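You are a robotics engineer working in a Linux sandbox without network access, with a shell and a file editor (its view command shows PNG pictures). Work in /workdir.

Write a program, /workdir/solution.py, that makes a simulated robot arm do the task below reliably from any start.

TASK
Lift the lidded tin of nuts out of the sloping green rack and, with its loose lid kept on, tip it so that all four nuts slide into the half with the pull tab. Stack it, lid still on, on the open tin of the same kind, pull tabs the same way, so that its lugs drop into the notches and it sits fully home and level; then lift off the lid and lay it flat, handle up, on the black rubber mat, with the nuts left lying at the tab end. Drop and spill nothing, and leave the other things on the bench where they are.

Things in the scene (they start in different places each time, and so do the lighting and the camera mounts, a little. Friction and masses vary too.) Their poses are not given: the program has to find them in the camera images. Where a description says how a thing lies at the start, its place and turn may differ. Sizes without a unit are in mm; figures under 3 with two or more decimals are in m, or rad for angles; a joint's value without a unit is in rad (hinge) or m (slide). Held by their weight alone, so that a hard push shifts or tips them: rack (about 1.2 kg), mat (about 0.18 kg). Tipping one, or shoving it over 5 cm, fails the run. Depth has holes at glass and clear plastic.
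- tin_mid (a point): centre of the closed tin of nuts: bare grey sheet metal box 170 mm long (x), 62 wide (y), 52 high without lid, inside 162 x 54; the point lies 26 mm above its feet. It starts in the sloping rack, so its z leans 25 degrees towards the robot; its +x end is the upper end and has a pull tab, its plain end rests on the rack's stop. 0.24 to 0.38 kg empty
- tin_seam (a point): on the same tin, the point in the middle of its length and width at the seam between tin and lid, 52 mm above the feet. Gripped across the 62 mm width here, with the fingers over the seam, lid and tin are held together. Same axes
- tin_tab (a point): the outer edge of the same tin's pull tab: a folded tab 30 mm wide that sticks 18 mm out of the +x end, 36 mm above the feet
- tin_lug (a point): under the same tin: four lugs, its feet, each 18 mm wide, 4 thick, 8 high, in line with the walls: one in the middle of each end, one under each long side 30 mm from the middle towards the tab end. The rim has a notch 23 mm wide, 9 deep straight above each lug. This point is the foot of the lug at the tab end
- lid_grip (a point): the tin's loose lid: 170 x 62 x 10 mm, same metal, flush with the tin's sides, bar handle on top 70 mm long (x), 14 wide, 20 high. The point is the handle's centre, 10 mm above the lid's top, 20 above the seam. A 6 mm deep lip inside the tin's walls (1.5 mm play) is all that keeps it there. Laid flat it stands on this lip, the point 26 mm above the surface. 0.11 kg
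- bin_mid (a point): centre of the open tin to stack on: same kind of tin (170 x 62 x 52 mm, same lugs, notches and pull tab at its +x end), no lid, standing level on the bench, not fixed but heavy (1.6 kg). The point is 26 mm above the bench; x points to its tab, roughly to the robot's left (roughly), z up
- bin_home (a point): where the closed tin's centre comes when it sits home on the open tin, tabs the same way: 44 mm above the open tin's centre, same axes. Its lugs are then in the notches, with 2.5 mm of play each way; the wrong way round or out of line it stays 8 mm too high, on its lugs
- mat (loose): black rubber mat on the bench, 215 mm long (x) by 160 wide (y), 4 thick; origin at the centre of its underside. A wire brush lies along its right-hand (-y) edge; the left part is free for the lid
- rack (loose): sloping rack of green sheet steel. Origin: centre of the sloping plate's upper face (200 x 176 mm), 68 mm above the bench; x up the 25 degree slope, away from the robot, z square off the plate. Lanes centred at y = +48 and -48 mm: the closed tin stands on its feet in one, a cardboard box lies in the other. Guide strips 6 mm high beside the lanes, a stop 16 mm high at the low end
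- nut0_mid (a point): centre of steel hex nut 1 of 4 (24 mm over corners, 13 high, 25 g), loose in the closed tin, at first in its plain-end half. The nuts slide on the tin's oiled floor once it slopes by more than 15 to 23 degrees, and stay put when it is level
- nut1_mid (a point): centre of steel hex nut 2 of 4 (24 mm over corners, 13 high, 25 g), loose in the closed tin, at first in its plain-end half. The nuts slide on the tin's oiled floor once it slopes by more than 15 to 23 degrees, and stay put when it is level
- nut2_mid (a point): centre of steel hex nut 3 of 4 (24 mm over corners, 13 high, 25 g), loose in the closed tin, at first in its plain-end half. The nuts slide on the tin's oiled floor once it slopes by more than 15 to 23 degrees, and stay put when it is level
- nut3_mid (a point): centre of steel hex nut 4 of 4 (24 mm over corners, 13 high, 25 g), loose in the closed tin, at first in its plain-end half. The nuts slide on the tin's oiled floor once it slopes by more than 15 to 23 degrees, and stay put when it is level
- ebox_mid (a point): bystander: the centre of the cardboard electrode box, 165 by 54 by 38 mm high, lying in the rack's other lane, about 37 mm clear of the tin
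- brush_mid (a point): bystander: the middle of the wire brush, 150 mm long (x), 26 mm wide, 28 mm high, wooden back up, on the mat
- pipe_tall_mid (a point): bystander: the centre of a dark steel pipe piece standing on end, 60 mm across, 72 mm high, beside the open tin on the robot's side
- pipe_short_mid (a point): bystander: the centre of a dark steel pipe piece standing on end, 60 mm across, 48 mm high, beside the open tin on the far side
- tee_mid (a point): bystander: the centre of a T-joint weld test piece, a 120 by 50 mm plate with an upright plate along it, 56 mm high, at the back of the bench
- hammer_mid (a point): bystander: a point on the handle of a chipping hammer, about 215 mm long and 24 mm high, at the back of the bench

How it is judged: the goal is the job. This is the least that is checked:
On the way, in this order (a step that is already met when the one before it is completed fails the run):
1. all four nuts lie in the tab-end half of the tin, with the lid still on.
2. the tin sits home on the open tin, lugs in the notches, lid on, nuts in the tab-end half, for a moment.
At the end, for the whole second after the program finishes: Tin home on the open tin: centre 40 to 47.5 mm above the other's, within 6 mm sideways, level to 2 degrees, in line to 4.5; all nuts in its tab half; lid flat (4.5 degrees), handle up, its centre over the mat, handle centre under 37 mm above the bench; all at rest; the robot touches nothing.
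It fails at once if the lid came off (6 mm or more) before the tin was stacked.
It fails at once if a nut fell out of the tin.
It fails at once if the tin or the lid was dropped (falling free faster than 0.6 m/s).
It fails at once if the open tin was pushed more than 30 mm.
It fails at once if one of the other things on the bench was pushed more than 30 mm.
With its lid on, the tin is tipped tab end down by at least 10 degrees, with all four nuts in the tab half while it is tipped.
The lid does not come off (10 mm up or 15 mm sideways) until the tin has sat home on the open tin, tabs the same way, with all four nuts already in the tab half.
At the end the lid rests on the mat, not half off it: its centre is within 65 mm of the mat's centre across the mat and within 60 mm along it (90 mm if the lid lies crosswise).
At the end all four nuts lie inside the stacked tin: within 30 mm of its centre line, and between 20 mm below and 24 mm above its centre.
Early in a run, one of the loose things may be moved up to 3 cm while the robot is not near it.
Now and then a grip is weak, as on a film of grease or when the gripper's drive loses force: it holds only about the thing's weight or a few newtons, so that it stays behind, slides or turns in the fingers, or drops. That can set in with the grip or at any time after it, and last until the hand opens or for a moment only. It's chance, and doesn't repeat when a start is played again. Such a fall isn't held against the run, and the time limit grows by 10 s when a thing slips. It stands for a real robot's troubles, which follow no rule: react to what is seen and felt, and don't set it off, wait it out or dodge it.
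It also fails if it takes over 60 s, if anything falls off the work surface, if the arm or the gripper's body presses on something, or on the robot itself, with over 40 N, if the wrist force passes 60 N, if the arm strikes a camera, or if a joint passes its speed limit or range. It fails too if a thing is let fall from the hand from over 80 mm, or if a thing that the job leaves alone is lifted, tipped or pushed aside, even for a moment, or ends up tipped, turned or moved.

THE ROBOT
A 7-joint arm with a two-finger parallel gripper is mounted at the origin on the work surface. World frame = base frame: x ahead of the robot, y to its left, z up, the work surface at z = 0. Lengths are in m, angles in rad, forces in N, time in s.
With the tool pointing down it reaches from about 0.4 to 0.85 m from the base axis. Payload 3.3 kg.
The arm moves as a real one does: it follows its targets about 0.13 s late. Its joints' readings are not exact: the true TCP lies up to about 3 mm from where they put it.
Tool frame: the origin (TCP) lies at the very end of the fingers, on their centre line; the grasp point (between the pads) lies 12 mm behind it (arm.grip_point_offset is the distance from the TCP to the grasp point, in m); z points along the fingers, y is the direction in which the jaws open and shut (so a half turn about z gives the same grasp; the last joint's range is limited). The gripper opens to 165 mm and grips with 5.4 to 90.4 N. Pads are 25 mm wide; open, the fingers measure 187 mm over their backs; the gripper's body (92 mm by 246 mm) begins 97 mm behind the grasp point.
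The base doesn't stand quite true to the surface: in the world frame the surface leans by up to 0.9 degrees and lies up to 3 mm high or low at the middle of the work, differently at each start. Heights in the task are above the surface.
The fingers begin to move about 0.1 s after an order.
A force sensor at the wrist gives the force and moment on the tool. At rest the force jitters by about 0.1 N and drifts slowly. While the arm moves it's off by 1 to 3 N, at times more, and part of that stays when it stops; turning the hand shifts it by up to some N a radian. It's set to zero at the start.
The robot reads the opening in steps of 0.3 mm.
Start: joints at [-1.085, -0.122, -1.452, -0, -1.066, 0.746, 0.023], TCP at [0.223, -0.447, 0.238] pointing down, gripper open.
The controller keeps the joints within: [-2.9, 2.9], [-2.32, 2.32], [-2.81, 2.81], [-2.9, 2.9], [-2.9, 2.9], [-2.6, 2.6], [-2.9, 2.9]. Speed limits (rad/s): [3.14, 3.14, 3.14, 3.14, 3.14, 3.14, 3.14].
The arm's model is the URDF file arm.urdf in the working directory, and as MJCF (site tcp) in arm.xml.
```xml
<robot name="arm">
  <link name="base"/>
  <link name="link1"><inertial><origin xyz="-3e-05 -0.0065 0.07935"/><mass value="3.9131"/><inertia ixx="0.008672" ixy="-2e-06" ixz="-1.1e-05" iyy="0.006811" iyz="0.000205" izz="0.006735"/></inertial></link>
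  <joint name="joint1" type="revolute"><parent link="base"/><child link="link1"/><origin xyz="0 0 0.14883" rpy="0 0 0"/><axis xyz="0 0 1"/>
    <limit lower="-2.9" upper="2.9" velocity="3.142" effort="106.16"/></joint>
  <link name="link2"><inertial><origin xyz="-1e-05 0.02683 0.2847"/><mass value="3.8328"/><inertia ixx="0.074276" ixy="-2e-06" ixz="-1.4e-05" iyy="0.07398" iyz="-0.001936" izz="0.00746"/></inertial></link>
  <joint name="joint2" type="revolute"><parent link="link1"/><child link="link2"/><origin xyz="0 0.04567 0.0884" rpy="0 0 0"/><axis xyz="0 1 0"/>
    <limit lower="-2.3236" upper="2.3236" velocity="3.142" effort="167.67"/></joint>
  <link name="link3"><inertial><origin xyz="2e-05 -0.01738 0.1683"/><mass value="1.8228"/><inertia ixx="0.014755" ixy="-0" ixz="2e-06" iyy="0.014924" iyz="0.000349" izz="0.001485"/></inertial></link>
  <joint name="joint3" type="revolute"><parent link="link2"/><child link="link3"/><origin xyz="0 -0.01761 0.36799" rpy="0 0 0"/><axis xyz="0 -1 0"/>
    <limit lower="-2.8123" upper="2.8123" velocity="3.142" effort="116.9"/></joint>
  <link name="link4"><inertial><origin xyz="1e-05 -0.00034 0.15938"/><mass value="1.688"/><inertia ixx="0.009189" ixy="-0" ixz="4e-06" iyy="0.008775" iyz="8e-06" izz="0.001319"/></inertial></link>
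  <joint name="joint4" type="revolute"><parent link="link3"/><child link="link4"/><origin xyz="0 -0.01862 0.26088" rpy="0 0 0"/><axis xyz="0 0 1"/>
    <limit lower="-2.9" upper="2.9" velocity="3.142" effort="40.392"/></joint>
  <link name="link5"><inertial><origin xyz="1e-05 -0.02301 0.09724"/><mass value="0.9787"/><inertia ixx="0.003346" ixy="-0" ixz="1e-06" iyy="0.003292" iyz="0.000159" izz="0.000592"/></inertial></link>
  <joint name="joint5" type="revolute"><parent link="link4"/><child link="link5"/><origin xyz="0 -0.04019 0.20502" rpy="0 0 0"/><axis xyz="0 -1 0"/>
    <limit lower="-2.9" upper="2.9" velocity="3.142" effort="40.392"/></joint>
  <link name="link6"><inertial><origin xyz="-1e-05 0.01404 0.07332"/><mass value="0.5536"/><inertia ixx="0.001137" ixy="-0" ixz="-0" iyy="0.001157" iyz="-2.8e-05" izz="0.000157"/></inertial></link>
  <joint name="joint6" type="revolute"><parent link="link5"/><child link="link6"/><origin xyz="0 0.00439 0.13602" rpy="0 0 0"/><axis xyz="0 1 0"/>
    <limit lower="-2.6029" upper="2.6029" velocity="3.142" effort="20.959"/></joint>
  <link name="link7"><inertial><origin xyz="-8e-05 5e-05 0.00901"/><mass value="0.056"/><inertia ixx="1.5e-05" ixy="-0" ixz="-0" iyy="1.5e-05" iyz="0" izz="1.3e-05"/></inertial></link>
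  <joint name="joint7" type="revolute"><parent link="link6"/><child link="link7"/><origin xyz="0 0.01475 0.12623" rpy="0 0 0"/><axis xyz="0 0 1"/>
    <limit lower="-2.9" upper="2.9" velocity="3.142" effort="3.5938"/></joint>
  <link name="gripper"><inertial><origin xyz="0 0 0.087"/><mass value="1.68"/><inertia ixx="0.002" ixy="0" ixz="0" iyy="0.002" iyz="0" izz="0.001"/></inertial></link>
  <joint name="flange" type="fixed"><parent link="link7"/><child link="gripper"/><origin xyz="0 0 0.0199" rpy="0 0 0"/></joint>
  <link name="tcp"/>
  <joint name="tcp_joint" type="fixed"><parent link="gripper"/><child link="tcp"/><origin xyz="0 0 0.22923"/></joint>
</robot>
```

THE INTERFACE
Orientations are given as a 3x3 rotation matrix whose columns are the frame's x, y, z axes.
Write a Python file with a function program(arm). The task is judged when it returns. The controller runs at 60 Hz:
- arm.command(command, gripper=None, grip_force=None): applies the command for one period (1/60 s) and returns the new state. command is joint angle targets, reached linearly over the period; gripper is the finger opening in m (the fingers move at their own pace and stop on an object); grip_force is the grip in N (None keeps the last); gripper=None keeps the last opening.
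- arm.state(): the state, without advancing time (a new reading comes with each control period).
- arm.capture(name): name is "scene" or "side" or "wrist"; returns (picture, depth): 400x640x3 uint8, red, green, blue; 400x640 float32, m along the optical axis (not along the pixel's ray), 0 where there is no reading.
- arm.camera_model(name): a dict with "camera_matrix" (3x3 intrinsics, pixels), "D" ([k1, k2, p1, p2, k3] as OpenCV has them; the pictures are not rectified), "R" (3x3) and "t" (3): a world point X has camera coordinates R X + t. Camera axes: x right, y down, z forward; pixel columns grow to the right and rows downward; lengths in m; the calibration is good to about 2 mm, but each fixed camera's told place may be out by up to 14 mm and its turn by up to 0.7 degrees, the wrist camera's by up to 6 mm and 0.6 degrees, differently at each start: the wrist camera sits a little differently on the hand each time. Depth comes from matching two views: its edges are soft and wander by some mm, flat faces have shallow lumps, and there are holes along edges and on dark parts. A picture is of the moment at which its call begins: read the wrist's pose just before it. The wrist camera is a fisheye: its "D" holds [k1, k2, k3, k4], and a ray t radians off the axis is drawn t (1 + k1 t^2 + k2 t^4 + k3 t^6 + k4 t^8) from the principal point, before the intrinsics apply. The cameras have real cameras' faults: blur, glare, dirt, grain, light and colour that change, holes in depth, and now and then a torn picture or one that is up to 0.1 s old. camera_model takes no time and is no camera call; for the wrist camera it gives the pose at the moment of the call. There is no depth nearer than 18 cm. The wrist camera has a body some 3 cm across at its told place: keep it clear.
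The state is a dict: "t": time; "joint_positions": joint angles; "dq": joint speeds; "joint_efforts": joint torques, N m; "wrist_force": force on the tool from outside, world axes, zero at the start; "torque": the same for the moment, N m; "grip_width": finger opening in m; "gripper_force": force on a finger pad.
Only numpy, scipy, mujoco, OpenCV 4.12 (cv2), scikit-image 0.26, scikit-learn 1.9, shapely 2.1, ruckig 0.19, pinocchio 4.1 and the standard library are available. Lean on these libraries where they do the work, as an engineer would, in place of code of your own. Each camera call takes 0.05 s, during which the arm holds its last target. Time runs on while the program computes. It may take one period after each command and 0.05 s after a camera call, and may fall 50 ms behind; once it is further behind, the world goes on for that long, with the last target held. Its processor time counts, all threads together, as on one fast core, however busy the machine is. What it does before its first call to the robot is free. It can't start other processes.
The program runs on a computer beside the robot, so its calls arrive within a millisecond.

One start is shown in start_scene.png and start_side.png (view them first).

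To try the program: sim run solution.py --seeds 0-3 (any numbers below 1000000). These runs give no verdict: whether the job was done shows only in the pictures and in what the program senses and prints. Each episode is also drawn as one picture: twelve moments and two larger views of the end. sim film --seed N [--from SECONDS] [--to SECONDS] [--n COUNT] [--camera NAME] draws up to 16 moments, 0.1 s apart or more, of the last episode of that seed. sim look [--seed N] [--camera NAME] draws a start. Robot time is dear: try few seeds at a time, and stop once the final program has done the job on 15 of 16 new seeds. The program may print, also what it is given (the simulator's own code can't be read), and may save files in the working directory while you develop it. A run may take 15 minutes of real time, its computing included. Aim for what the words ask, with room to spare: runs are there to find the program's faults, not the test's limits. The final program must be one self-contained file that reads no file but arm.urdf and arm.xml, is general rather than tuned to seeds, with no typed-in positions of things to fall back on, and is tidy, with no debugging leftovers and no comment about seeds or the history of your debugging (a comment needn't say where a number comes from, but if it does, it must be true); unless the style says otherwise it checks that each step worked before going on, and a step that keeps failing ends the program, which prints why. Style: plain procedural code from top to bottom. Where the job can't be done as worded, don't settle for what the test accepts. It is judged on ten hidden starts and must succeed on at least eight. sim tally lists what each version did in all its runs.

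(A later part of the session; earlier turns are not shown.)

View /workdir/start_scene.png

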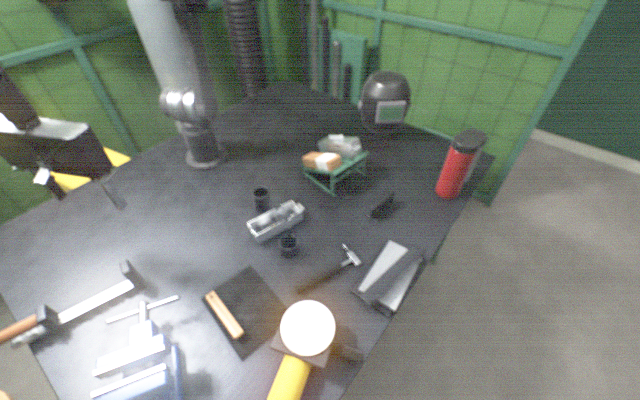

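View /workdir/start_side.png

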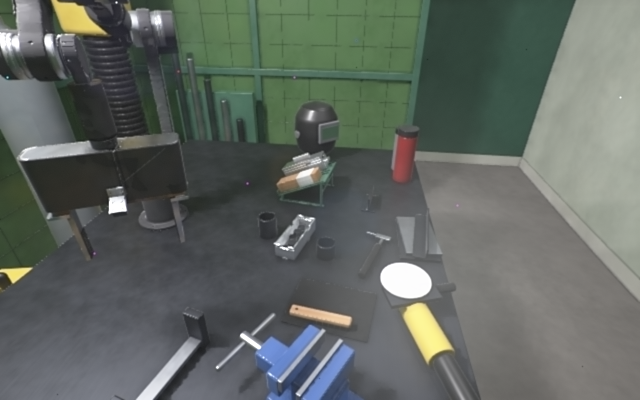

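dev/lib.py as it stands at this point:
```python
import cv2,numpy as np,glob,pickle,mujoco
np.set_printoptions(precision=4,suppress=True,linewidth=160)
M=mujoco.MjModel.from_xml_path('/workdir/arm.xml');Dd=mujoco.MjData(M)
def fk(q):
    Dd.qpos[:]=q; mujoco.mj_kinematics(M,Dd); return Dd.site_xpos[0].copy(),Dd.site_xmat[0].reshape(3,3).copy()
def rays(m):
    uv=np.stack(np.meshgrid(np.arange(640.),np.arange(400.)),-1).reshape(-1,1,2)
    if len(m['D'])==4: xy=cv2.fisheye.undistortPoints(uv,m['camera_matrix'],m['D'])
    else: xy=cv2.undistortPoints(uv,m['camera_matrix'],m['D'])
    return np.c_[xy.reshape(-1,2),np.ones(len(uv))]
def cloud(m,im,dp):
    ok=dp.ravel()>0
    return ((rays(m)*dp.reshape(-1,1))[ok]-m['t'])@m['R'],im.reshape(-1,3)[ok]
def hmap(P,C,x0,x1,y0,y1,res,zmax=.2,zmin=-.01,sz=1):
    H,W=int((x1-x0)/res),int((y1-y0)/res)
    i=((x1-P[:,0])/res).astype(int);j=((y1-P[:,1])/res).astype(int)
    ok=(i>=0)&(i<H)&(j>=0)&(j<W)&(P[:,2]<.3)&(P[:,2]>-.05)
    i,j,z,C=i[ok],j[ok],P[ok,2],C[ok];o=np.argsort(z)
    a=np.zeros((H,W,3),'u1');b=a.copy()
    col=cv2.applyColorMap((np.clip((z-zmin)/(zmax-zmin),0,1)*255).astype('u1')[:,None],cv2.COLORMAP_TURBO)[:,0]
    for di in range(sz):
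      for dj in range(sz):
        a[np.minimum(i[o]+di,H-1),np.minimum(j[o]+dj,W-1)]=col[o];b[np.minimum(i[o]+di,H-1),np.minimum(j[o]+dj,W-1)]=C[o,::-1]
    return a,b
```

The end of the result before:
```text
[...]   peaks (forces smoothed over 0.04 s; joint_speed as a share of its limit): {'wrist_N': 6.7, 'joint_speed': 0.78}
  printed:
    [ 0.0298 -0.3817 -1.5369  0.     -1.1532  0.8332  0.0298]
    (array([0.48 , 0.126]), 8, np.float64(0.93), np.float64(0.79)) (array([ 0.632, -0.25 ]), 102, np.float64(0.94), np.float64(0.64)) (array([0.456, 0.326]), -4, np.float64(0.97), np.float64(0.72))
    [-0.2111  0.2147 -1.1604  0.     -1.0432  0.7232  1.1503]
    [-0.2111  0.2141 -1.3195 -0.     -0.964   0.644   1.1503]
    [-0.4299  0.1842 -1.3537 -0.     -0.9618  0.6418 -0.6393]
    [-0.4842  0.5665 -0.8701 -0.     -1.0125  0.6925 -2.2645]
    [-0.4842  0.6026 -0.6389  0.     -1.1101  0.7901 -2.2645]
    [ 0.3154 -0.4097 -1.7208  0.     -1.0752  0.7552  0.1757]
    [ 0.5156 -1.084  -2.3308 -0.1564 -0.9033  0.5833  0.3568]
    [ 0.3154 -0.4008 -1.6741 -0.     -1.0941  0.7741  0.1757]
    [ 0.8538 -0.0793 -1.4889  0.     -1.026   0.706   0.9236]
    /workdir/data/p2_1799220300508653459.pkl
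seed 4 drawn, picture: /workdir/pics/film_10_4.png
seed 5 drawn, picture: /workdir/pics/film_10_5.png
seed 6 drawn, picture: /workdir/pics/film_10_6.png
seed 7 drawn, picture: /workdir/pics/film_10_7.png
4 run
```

```bash
cd /workdir; cat > dev/v4.py <<'E'
from lib import *
from scipy.spatial.transform import Rotation as Rot
def ortho(m,im,dp,p,R,lo,hi,a=.13,b=.06,res=.0007):
    x,y=np.meshgrid(np.arange(-a,a,res),np.arange(b,-b,-res))
    W=np.stack([x,y,0*x],-1).reshape(-1,3)@R.T+p
    uv=cv2.fisheye.projectPoints((W@m['R'].T+m['t'])[:,None],np.zeros(3),np.zeros(3),m['camera_matrix'],m['D'])[0].reshape(*x.shape,2).astype('f4')
    Hh=((((rays(m)*dp.reshape(-1,1))-m['t'])@m['R']-p)@R[:,2]).reshape(dp.shape)
    c=cv2.applyColorMap((np.clip((Hh-lo)/(hi-lo),0,1)*255).astype('u1'),cv2.COLORMAP_TURBO); c[dp==0]=0
    return cv2.remap(im[:,:,::-1],uv,None,cv2.INTER_CUBIC),cv2.remap(c,uv,None,cv2.INTER_NEAREST)
if __name__=='__main__':
  rows=[]
  for f in sorted(glob.glob('data/p2_*')):
    out,(c,T,B,Mt)=pickle.load(open(f,'rb'))
    r=[]
    for k in (1,2,4,7,10,13):
        tag,s,m,im,dp=out[k]
        if k==2: continue
        if tag[:3]=='bin': p=np.r_[B[0],c@np.r_[B[0],1]+.052];R=Rot.from_euler('z',B[1],degrees=True).as_matrix()
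        else: p=np.r_[T[0],c@np.r_[T[0],1]+.123];R=Rot.from_euler('ZY',[T[1],-25],degrees=True).as_matrix()
        r.append(np.vstack(ortho(m,im,dp,p,R,-.055,.025)))
    rows.append(np.hstack(r))
  cv2.imwrite('pics/a.png',np.vstack(rows))
E
python3 dev/v4.py
```

View /workdir/pics/a.png

View /workdir/pics/film_10_7.png

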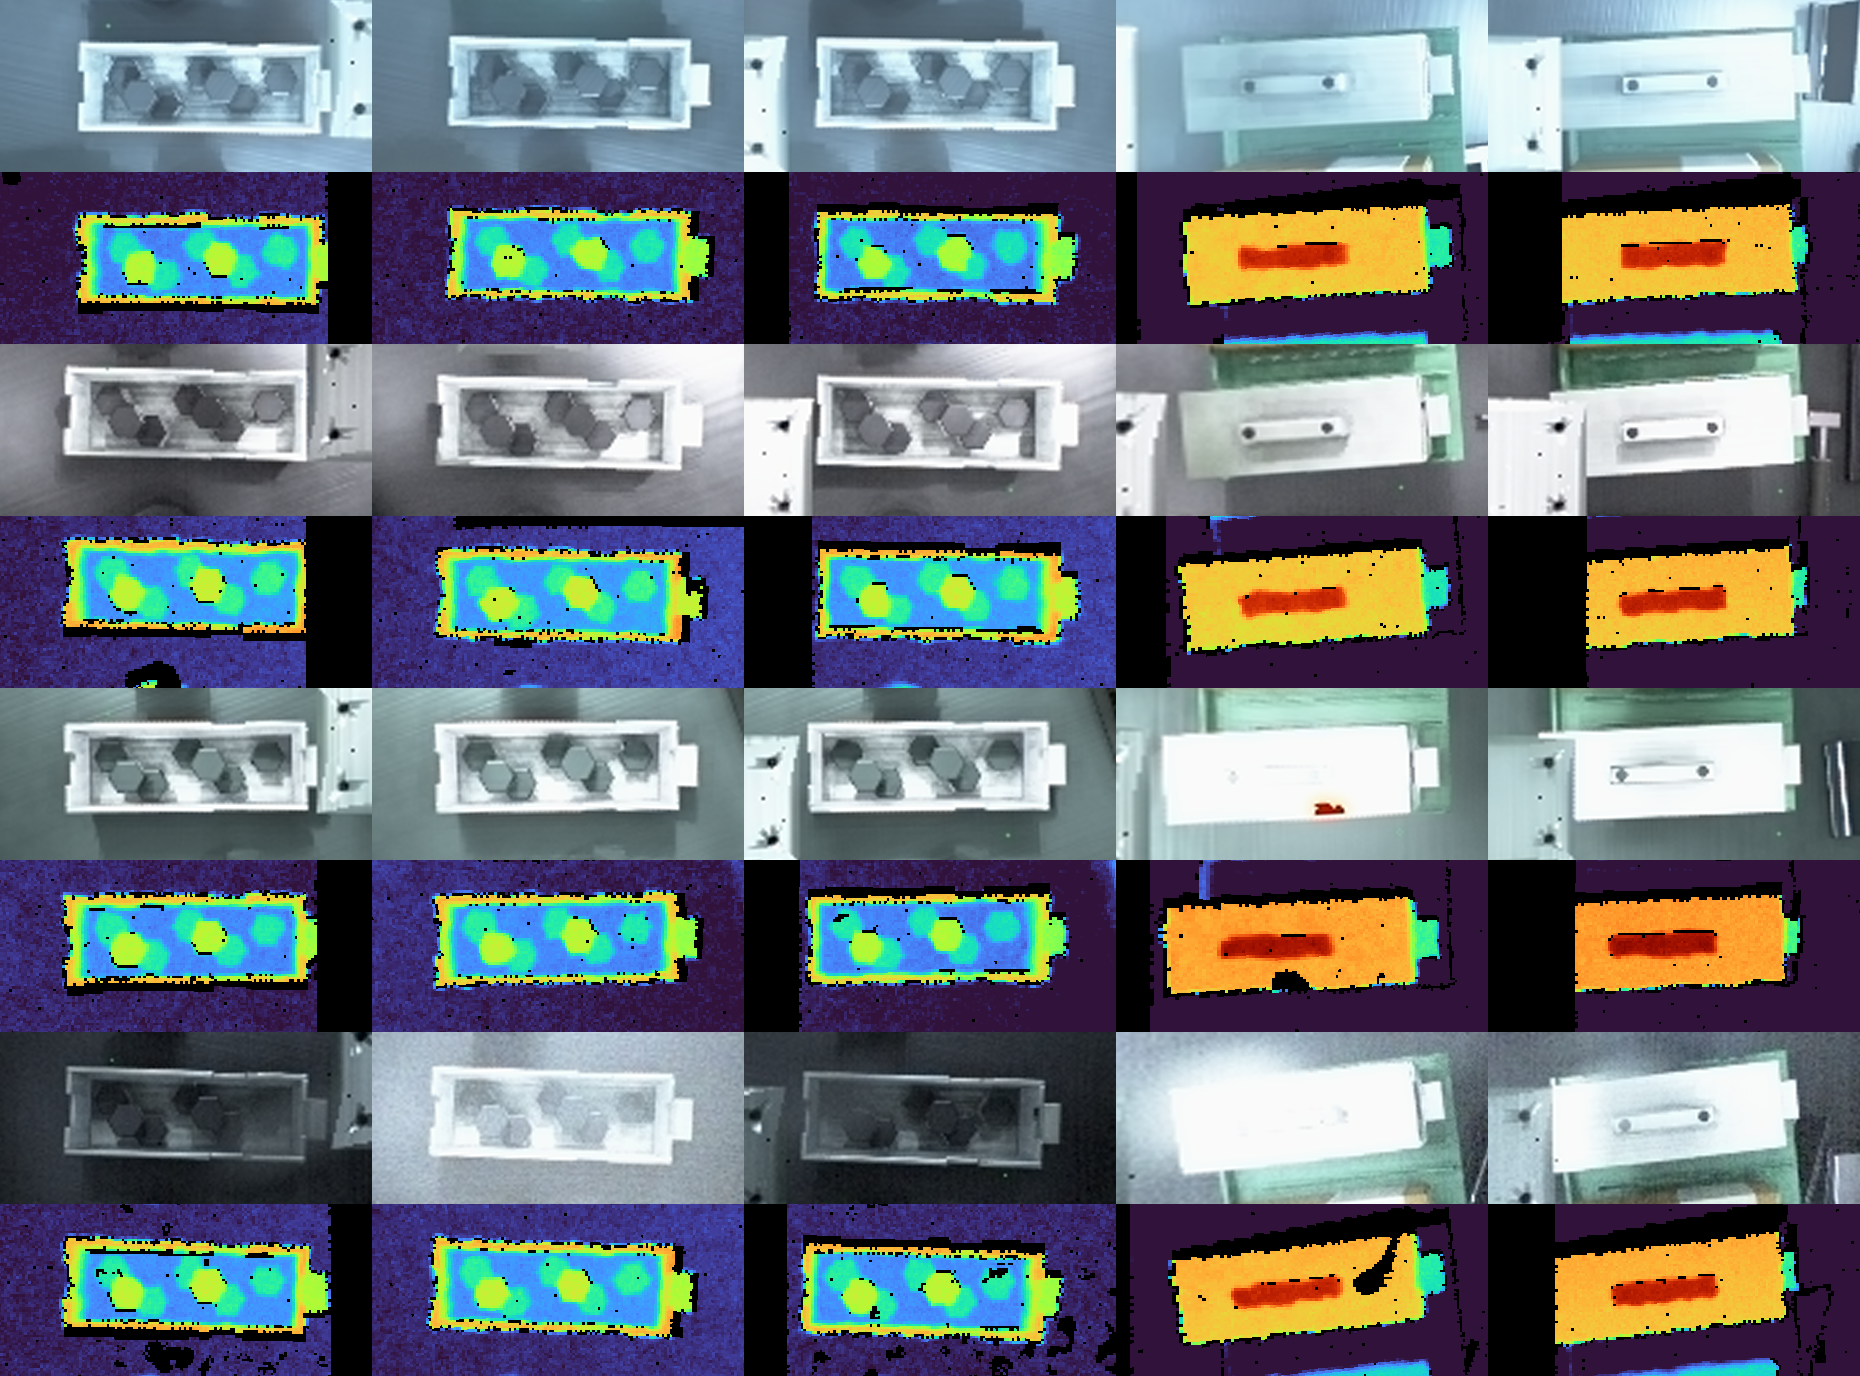

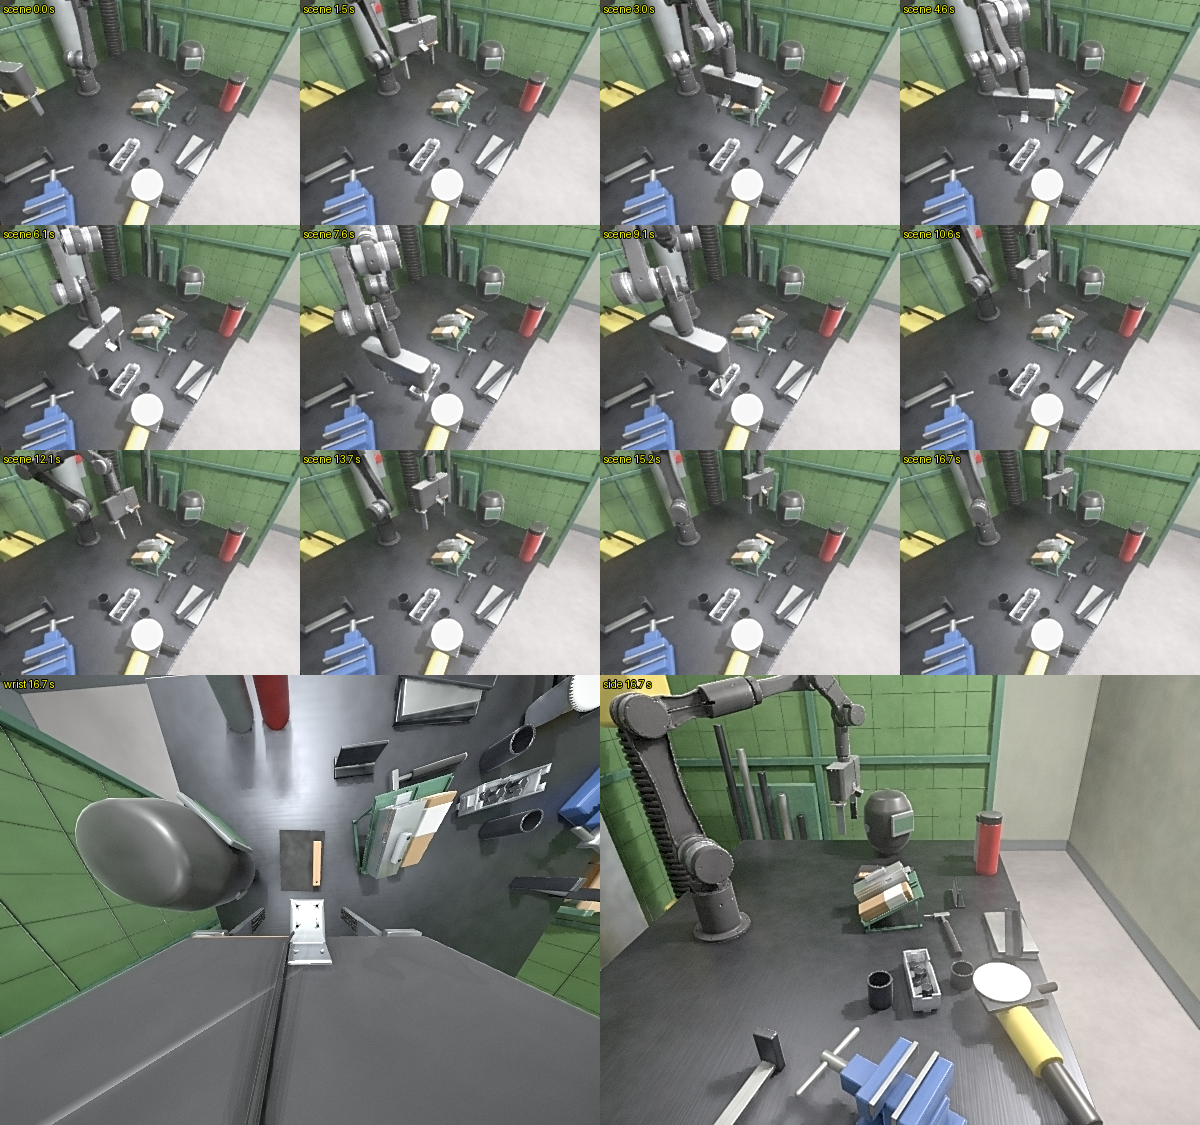

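```bash
cd /workdir; cat > dev/f1.py <<'E'
from lib import *
from scipy.spatial.transform import Rotation as Rot
from scipy.optimize import least_squares
import time
RAYS=None
def project(m,W):
    c=W@m['R'].T+m['t'];r=np.hypot(c[...,0],c[...,1]);t=np.arctan2(r,c[...,2])
    d=t*(1+m['D'][0]*t**2+m['D'][1]*t**4)/r
    K=m['camera_matrix'];return np.stack([c[...,0]*d*K[0,0]+K[0,2],c[...,1]*d*K[1,1]+K[1,2]],-1).astype('f4')
def edges():
    e=[]
    for x in np.arange(-80,81,2.5):
        if not 15<x<45:
            e+=[(x,31,0,1),(x,-31,0,-1)]
    for y in np.r_[np.arange(18,29,1.5),-np.arange(18,29,1.5)]: e+=[(85,y,1,0)]
    for y in np.r_[np.arange(14,29,1.5),-np.arange(14,29,1.5)]: e+=[(-85,y,-1,0)]
    e=np.array(e);return e[:,:2]/1000,e[:,2:]
E_,N_=edges()
def fit(m,im,dp,p,R,mode,span):
    global RAYS
    if RAYS is None: RAYS=rays(m)
    Hh=((((RAYS*dp.reshape(-1,1))-m['t'])@m['R']-p)@R[:,2]).reshape(dp.shape).astype('f4');Hh[dp==0]=np.nan
    s=np.arange(-span,span+1e-6,.0004)
    xy=E_[:,None]+N_[:,None]*s[None,:,None]
    uv=project(m,xy@R[:,:2].T+p)
    if mode=='d':
        h=cv2.remap(Hh,uv,None,cv2.INTER_NEAREST);on=(h>-.015)&(h<.01)
        last=len(s)-1-on[:,::-1].argmax(1);ok=on.any(1)&(last<len(s)-2)&(uv[:,:,1].max(1)<195);off=s[last]
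    else:
        g=cv2.remap(im.astype('f4').mean(2),uv,None,cv2.INTER_CUBIC);g=-np.gradient(cv2.GaussianBlur(g,(0,0),1.5,sigmaY=.5),axis=1)
        k=g.argmax(1);off=s[k];ok=(k>0)&(k<len(s)-1)&(uv[:,:,1].max(1)<195)
    A=np.c_[N_,E_[:,0]*N_[:,1]-E_[:,1]*N_[:,0],np.ones(len(E_))][ok]
    r=least_squares(lambda x:A@x-off[ok],np.zeros(4),jac=lambda x:A,loss='soft_l1',f_scale=.0007);x=r.x
    return p+R[:,:2]@x[:2],R@Rot.from_euler('z',x[2]).as_matrix(),x[3],np.median(np.abs(r.fun)),ok.mean()
for f in sorted(glob.glob('data/p2_*')):
    out,(c,T,B,Mt)=pickle.load(open(f,'rb'));print(f)
    P,C=cloud(*out[0][2:])
    for z in (.1,.13,.16,.2,.24,.28):
        Q=P[(abs(P[:,2]-z)<.015)&(P[:,1]>.42)&(P[:,0]<.7)&(P[:,0]>.25)];
        if len(Q):print(z,Q[np.argsort(Q[:,1])[min(5,len(Q)-1)]],end=' ')
    print()
    for k in range(1,16):
        tag,s,m,im,dp=out[k];P,C=cloud(m,im,dp)
        if tag[:3]=='bin':
            p=np.r_[B[0],0];Q=P[(np.linalg.norm(P[:,:2]-B[0],axis=1)<.2)&(abs(P[:,2]-c@np.r_[B[0],1])<.007)]
            cc=np.linalg.lstsq(np.c_[Q[:,:2],np.ones(len(Q))],Q[:,2],rcond=None)[0];p[2]=cc@np.r_[B[0],1]+.052
            R=Rot.from_rotvec([cc[1],-cc[0],0]).as_matrix()@Rot.from_euler('z',B[1],degrees=True).as_matrix();ex=cc[:2]*57.3
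        else:
            p=np.r_[T[0],c@np.r_[T[0],1]+.123];R=Rot.from_euler('ZY',[T[1],-25],degrees=True).as_matrix()
            for tol in (.012,.004,.003):
                L=(P-p)@R;Q=L[(abs(L[:,0])<.075)&(abs(L[:,1])<.025)&(abs(L[:,2])<tol)]
                cc=np.linalg.lstsq(np.c_[Q[:,:2],np.ones(len(Q))],Q[:,2],rcond=None)[0];p=p+R[:,2]*cc[2];R=R@Rot.from_rotvec([cc[1],-cc[0],0]).as_matrix()
            ex=Rot.from_matrix(R).as_euler('ZYX',degrees=True)[1:]
        for sp in (.014,.007,.006): p,R,g,res,n=fit(m,im,dp,p,R,'d',sp)
        p2,R2,g2,res2,n2=fit(m,im,dp,p,R,'c',.004)
        yaw=lambda R:np.degrees(np.arctan2(R[1,0],R[0,0]))
        print(tag,(p*1000).round(1),'%.2f g %.2f r %.2f n %.2f'%(yaw(R),g*1e3,res*1e3,n),'| rgb',((p2-p)@R*1000).round(1)[:2],'%.2f g %.2f r %.2f n %.2f'%(yaw(R2),g2*1e3,res2*1e3,n2),ex.round(2))
E
python3 dev/f1.py
```

```text
data/p2_1799220300508653459.pkl
0.1 [0.5076 0.5177 0.104 ] 0.13 [0.5006 0.506  0.1228] 0.16 [0.501  0.5071 0.1714] 0.2 [0.5053 0.5043 0.1918] 0.24 [0.4643 0.53   0.2267] 0.28 [0.481  0.5893 0.2675] 
binA [ 631.3 -240.9   51.2] 101.64 g -0.78 r 0.81 n 0.88 | rgb [-0.1  0.1] 101.44 g 0.18 r 0.15 n 1.00 [0.41 0.7 ]
binA [ 631.4 -240.6   51.3] 101.49 g -0.80 r 0.80 n 0.89 | rgb [-0.1  0.1] 101.33 g 0.32 r 0.20 n 0.94 [0.42 0.7 ]
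binA [ 631.5 -241.1   51.3] 101.36 g -0.88 r 0.70 n 0.89 | rgb [0.2 0.1] 101.26 g 0.23 r 0.16 n 1.00 [0.4  0.71]
binC [ 627.7 -242.8   50.8] 101.25 g -1.08 r 0.79 n 1.00 | rgb [ 0.3 -0.2] 101.23 g 0.35 r 0.26 n 1.00 [0.25 0.11]
binC [ 627.6 -242.6   50.8] 101.24 g -0.88 r 0.88 n 1.00 | rgb [-0.2 -0.2] 101.27 g 0.38 r 0.25 n 1.00 [0.25 0.1 ]
binC [ 627.4 -242.3   50.8] 101.51 g -0.90 r 0.86 n 1.00 | rgb [-0.4 -0.4] 101.30 g 0.32 r 0.35 n 1.00 [0.24 0.11]
binB [ 629.8 -245.2   49.8] 100.73 g -0.93 r 0.72 n 0.99 | rgb [-0.1  0.1] 100.88 g 0.43 r 0.22 n 1.00 [ 0.78 -0.06]
binB [ 629.9 -245.6   49.8] 101.47 g -0.92 r 0.48 n 0.99 | rgb [0.3 0.1] 101.15 g 0.36 r 0.24 n 1.00 [ 0.79 -0.05]
binB [ 629.7 -244.7   49.8] 101.16 g -1.23 r 0.76 n 0.98 | rgb [-0.6  0.1] 101.10 g 0.37 r 0.19 n 1.00 [ 0.79 -0.05]
tinA [482.4 128.9 122.8] 11.34 g -1.03 r 0.84 n 1.00 | rgb [-1.1 -0.1] 11.29 g -0.20 r 0.38 n 1.00 [-25.35   1.35]
tinA [482.4 128.5 122.9] 11.02 g -0.80 r 0.83 n 1.00 | rgb [-1.  0.] 11.20 g -0.25 r 0.36 n 1.00 [-25.31   1.85]
tinA [482.1 128.6 122.7] 11.22 g -0.60 r 0.80 n 1.00 | rgb [-0.8 -0. ] 11.32 g -0.28 r 0.41 n 1.00 [-25.39   1.34]
tinB [479.6 129.1 122.1] 11.35 g -0.89 r 0.87 n 0.84 | rgb [ 0.7 -0. ] 11.15 g -0.34 r 0.26 n 0.84 [-25.52   1.55]
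tinB [479.5 129.2 122.1] 11.16 g -0.96 r 0.73 n 0.83 | rgb [ 0.9 -0.1] 11.06 g -0.35 r 0.23 n 0.84 [-25.4    1.83]
tinB [480.2 129.4 122.4] 11.27 g -0.96 r 0.58 n 0.80 | rgb [ 0.1 -0.1] 11.08 g -0.31 r 0.20 n 0.84 [-25.38   1.38]
data/p2_1799220300530950452.pkl
0.1 [0.5214 0.5046 0.1122] 0.13 [0.515  0.5003 0.1334] 0.16 [0.5129 0.5015 0.1534] 0.2 [0.5123 0.5035 0.1909] 0.24 [0.4918 0.5305 0.2251] 0.28 [0.4837 0.603  0.2681] 
binA [497.2 261.6  50.7] 68.44 g -0.97 r 0.85 n 0.99 | rgb [-0.4  0.2] 68.63 g -0.16 r 0.19 n 1.00 [0.29 0.62]
binA [497.4 261.9  50.7] 68.73 g -1.02 r 0.88 n 0.99 | rgb [-0.7  0.2] 68.73 g -0.15 r 0.13 n 1.00 [0.3  0.62]
binA [497.2 262.1  50.7] 68.63 g -0.80 r 0.87 n 0.98 | rgb [-0.8  0.1] 68.71 g -0.15 r 0.23 n 1.00 [0.31 0.6 ]
binC [503.6 260.4  51.4] 68.78 g -0.94 r 0.88 n 0.99 | rgb [0.1 0.1] 68.80 g 0.12 r 0.14 n 1.00 [0.36 0.5 ]
binC [503.1 260.3  51.3] 69.31 g -1.30 r 0.86 n 0.99 | rgb [ 0.4 -0. ] 69.08 g 0.23 r 0.18 n 1.00 [0.37 0.52]
binC [503.1 260.   51.3] 69.11 g -1.23 r 0.80 n 0.99 | rgb [ 0.7 -0. ] 69.04 g 0.18 r 0.19 n 1.00 [0.35 0.51]
binB [504.9 265.8  50.8] 68.63 g -1.40 r 0.75 n 1.00 | rgb [-0.2 -0.2] 68.85 g 0.20 r 0.28 n 1.00 [0.41 0.5 ]
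binB [505.1 264.8  50.8] 68.40 g -1.55 r 1.00 n 0.98 | rgb [0.7 0.1] 68.65 g 0.07 r 0.23 n 1.00 [0.42 0.52]
binB [504.7 265.2  50.7] 68.71 g -1.10 r 0.60 n 0.99 | rgb [ 0.5 -0.2] 68.86 g 0.22 r 0.27 n 1.00 [0.45 0.5 ]
tinA [521.6 -64.2 115.1] 4.64 g -0.80 r 0.79 n 1.00 | rgb [-0.7 -0. ] 4.67 g 0.41 r 0.46 n 1.00 [-25.19   3.28]
tinA [522.  -64.3 115.3] 4.37 g -0.91 r 0.98 n 1.00 | rgb [-1.1  0. ] 4.48 g 0.29 r 0.52 n 1.00 [-25.23   2.97]
tinA [522.  -64.3 115.1] 4.77 g -0.85 r 0.81 n 1.00 | rgb [-1.   0.1] 4.65 g 0.41 r 0.55 n 1.00 [-25.16   2.73]
tinB [519.6 -63.6 116.3] 4.37 g -1.27 r 0.63 n 0.75 | rgb [-0.3 -0.4] 4.38 g 0.01 r 0.36 n 0.83 [-25.05   2.72]
tinB [519.5 -63.7 116.3] 4.47 g -1.29 r 0.73 n 0.74 | rgb [-0.2 -0.4] 4.40 g -0.09 r 0.28 n 0.83 [-25.06   2.71]
tinB [519.7 -63.8 116.4] 4.51 g -1.10 r 0.73 n 0.75 | rgb [-0.4 -0.2] 4.46 g 0.01 r 0.22 n 0.83 [-25.06   2.67]
data/p2_1799220300597933682.pkl
0.1 [0.5032 0.5063 0.1081] 0.13 [0.5112 0.5028 0.1401] 0.16 [0.5067 0.5048 0.1675] 0.2 [0.5085 0.5083 0.188 ] 0.24 [0.4947 0.54   0.2265] 0.28 [0.6129 1.0355 0.2799] 
binA [ 527.3 -292.6   51.1] 70.72 g -1.03 r 0.68 n 0.97 | rgb [0.4 0.4] 70.65 g 0.20 r 0.19 n 1.00 [-0.16 -0.23]
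binA [ 527.5 -292.1   51.1] 70.63 g -0.84 r 0.85 n 0.98 | rgb [-0.2  0.3] 70.63 g 0.19 r 0.11 n 1.00 [-0.16 -0.25]
binA [ 527.  -292.7   51.1] 70.53 g -0.92 r 0.95 n 0.98 | rgb [0.5 0.2] 70.60 g 0.20 r 0.10 n 1.00 [-0.17 -0.24]
binC [ 527.1 -292.3   51.2] 70.87 g -0.95 r 0.90 n 1.00 | rgb [-0.5  0.2] 70.76 g 0.46 r 0.22 n 1.00 [-0.57 -0.25]
binC [ 527.  -293.    51.2] 70.86 g -1.23 r 0.83 n 1.00 | rgb [0.2 0.3] 70.77 g 0.37 r 0.20 n 1.00 [-0.6  -0.24]
binC [ 527.1 -292.8   51.2] 71.09 g -1.15 r 0.97 n 0.95 | rgb [0.  0.4] 70.78 g 0.48 r 0.27 n 1.00 [-0.59 -0.24]
binB [ 526.9 -292.7   50. ] 70.66 g -0.97 r 0.98 n 1.00 | rgb [0. 0.] 70.55 g 0.26 r 0.18 n 1.00 [-0.56 -0.47]
binB [ 526.6 -292.4   50.1] 70.45 g -0.92 r 0.77 n 1.00 | rgb [-0.3 -0.1] 70.48 g 0.26 r 0.14 n 1.00 [-0.56 -0.5 ]
binB [ 527.  -292.2   50. ] 70.08 g -0.94 r 0.80 n 1.00 | rgb [-0.6  0.1] 70.28 g 0.29 r 0.19 n 1.00 [-0.57 -0.49]
tinA [444.2 146.7 119. ] 2.71 g -1.15 r 0.83 n 0.92 | rgb [-2.3 -0.8] 2.73 g 0.18 r 0.32 n 1.00 [-24.57   0.97]
tinA [444.  146.6 118.9] 2.61 g -1.01 r 0.97 n 0.99 | rgb [-2.  -0.8] 2.71 g 0.33 r 0.42 n 1.00 [-24.5    0.52]
tinA [444.1 146.4 119. ] 2.81 g -1.05 r 0.95 n 1.00 | rgb [-2.  -0.5] 2.78 g 0.16 r 0.36 n 1.00 [-24.41   0.89]
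tinB [443.5 147.9 119.6] 2.79 g -1.37 r 0.65 n 0.74 | rgb [-0.4 -0.3] 2.76 g 0.01 r 0.18 n 0.78 [-24.63   0.94]
tinB [443.3 148.1 119.5] 2.82 g -1.37 r 0.67 n 0.74 | rgb [-0.  -0.4] 2.74 g 0.07 r 0.13 n 0.78 [-24.65   0.96]
tinB [442.9 148.2 119.3] 2.98 g -1.44 r 0.64 n 0.74 | rgb [ 0.3 -0.6] 2.68 g 0.10 r 0.19 n 0.78 [-24.63   0.98]
data/p2_1799220300674823266.pkl
0.1 [0.4691 0.5126 0.1069] 0.13 [0.5039 0.5005 0.1378] 0.16 [0.5112 0.5039 0.1469] 0.2 [0.5144 0.5066 0.1953] 0.24 [0.4987 0.5264 0.2255] 0.28 [0.4788 0.5637 0.2664] 
binA [449.5 328.9  60.9] 100.19 g -0.91 r 0.67 n 1.00 | rgb [0.  0.2] 100.17 g -0.36 r 0.23 n 1.00 [-0.1   0.34]
binA [449.3 329.8  60.8] 100.11 g -1.17 r 0.92 n 1.00 | rgb [-0.9  0.2] 100.15 g -0.37 r 0.21 n 1.00 [-0.1   0.34]
binA [449.5 328.9  60.8] 100.09 g -0.86 r 0.76 n 0.99 | rgb [0.  0.2] 100.10 g -0.36 r 0.23 n 1.00 [-0.1   0.33]
binC [451.  326.1  61.4] 99.98 g -1.11 r 0.81 n 1.00 | rgb [-0.8  0.2] 99.92 g 0.30 r 0.31 n 1.00 [-0.44  0.19]
binC [450.6 325.9  61.4] 100.41 g -1.17 r 0.85 n 1.00 | rgb [-0.6 -0. ] 100.08 g 0.22 r 0.24 n 1.00 [-0.44  0.2 ]
binC [450.9 326.   61.4] 100.34 g -1.19 r 0.77 n 1.00 | rgb [-0.7  0.1] 100.02 g 0.34 r 0.30 n 1.00 [-0.45  0.2 ]
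binB [454.3 325.2  60.4] 99.77 g -0.86 r 0.79 n 0.93 | rgb [0.2 0.2] 99.88 g -0.25 r 0.36 n 1.00 [-0.31 -0.23]
binB [454.1 325.5  60.5] 100.11 g -0.79 r 0.77 n 0.90 | rgb [-0.2  0.2] 100.07 g -0.32 r 0.27 n 1.00 [-0.3  -0.24]
binB [454.5 324.6  60.4] 99.97 g -0.97 r 0.66 n 0.86 | rgb [0.8 0.3] 99.93 g -0.20 r 0.33 n 0.99 [-0.31 -0.23]
tinA [530.6 114.  128.1] 11.13 g -1.07 r 0.87 n 0.99 | rgb [-1.9  0.3] 11.33 g 0.63 r 0.41 n 1.00 [-24.42   3.53]
tinA [530.3 113.9 128.1] 11.10 g -0.85 r 0.80 n 1.00 | rgb [-1.5  0.5] 11.73 g 0.87 r 0.43 n 1.00 [-24.34   3.1 ]
tinA [530.  113.6 127.8] 11.26 g -0.87 r 0.80 n 1.00 | rgb [-1.5  0.3] 11.46 g 0.47 r 0.44 n 1.00 [-24.31   3.42]
tinB [525.8 114.4 127. ] 11.21 g -1.18 r 0.77 n 0.81 | rgb [-0.3 -0.2] 11.24 g -0.31 r 0.27 n 0.81 [-24.37   3.55]
tinB [525.7 114.3 126.9] 11.17 g -1.19 r 0.67 n 0.80 | rgb [-0.3 -0.1] 11.21 g -0.21 r 0.30 n 0.81 [-24.34   3.65]
tinB [525.1 114.1 126.6] 11.17 g -1.12 r 0.73 n 0.80 | rgb [ 0.4 -0.1] 11.26 g -0.33 r 0.24 n 0.80 [-24.37   3.57]
```

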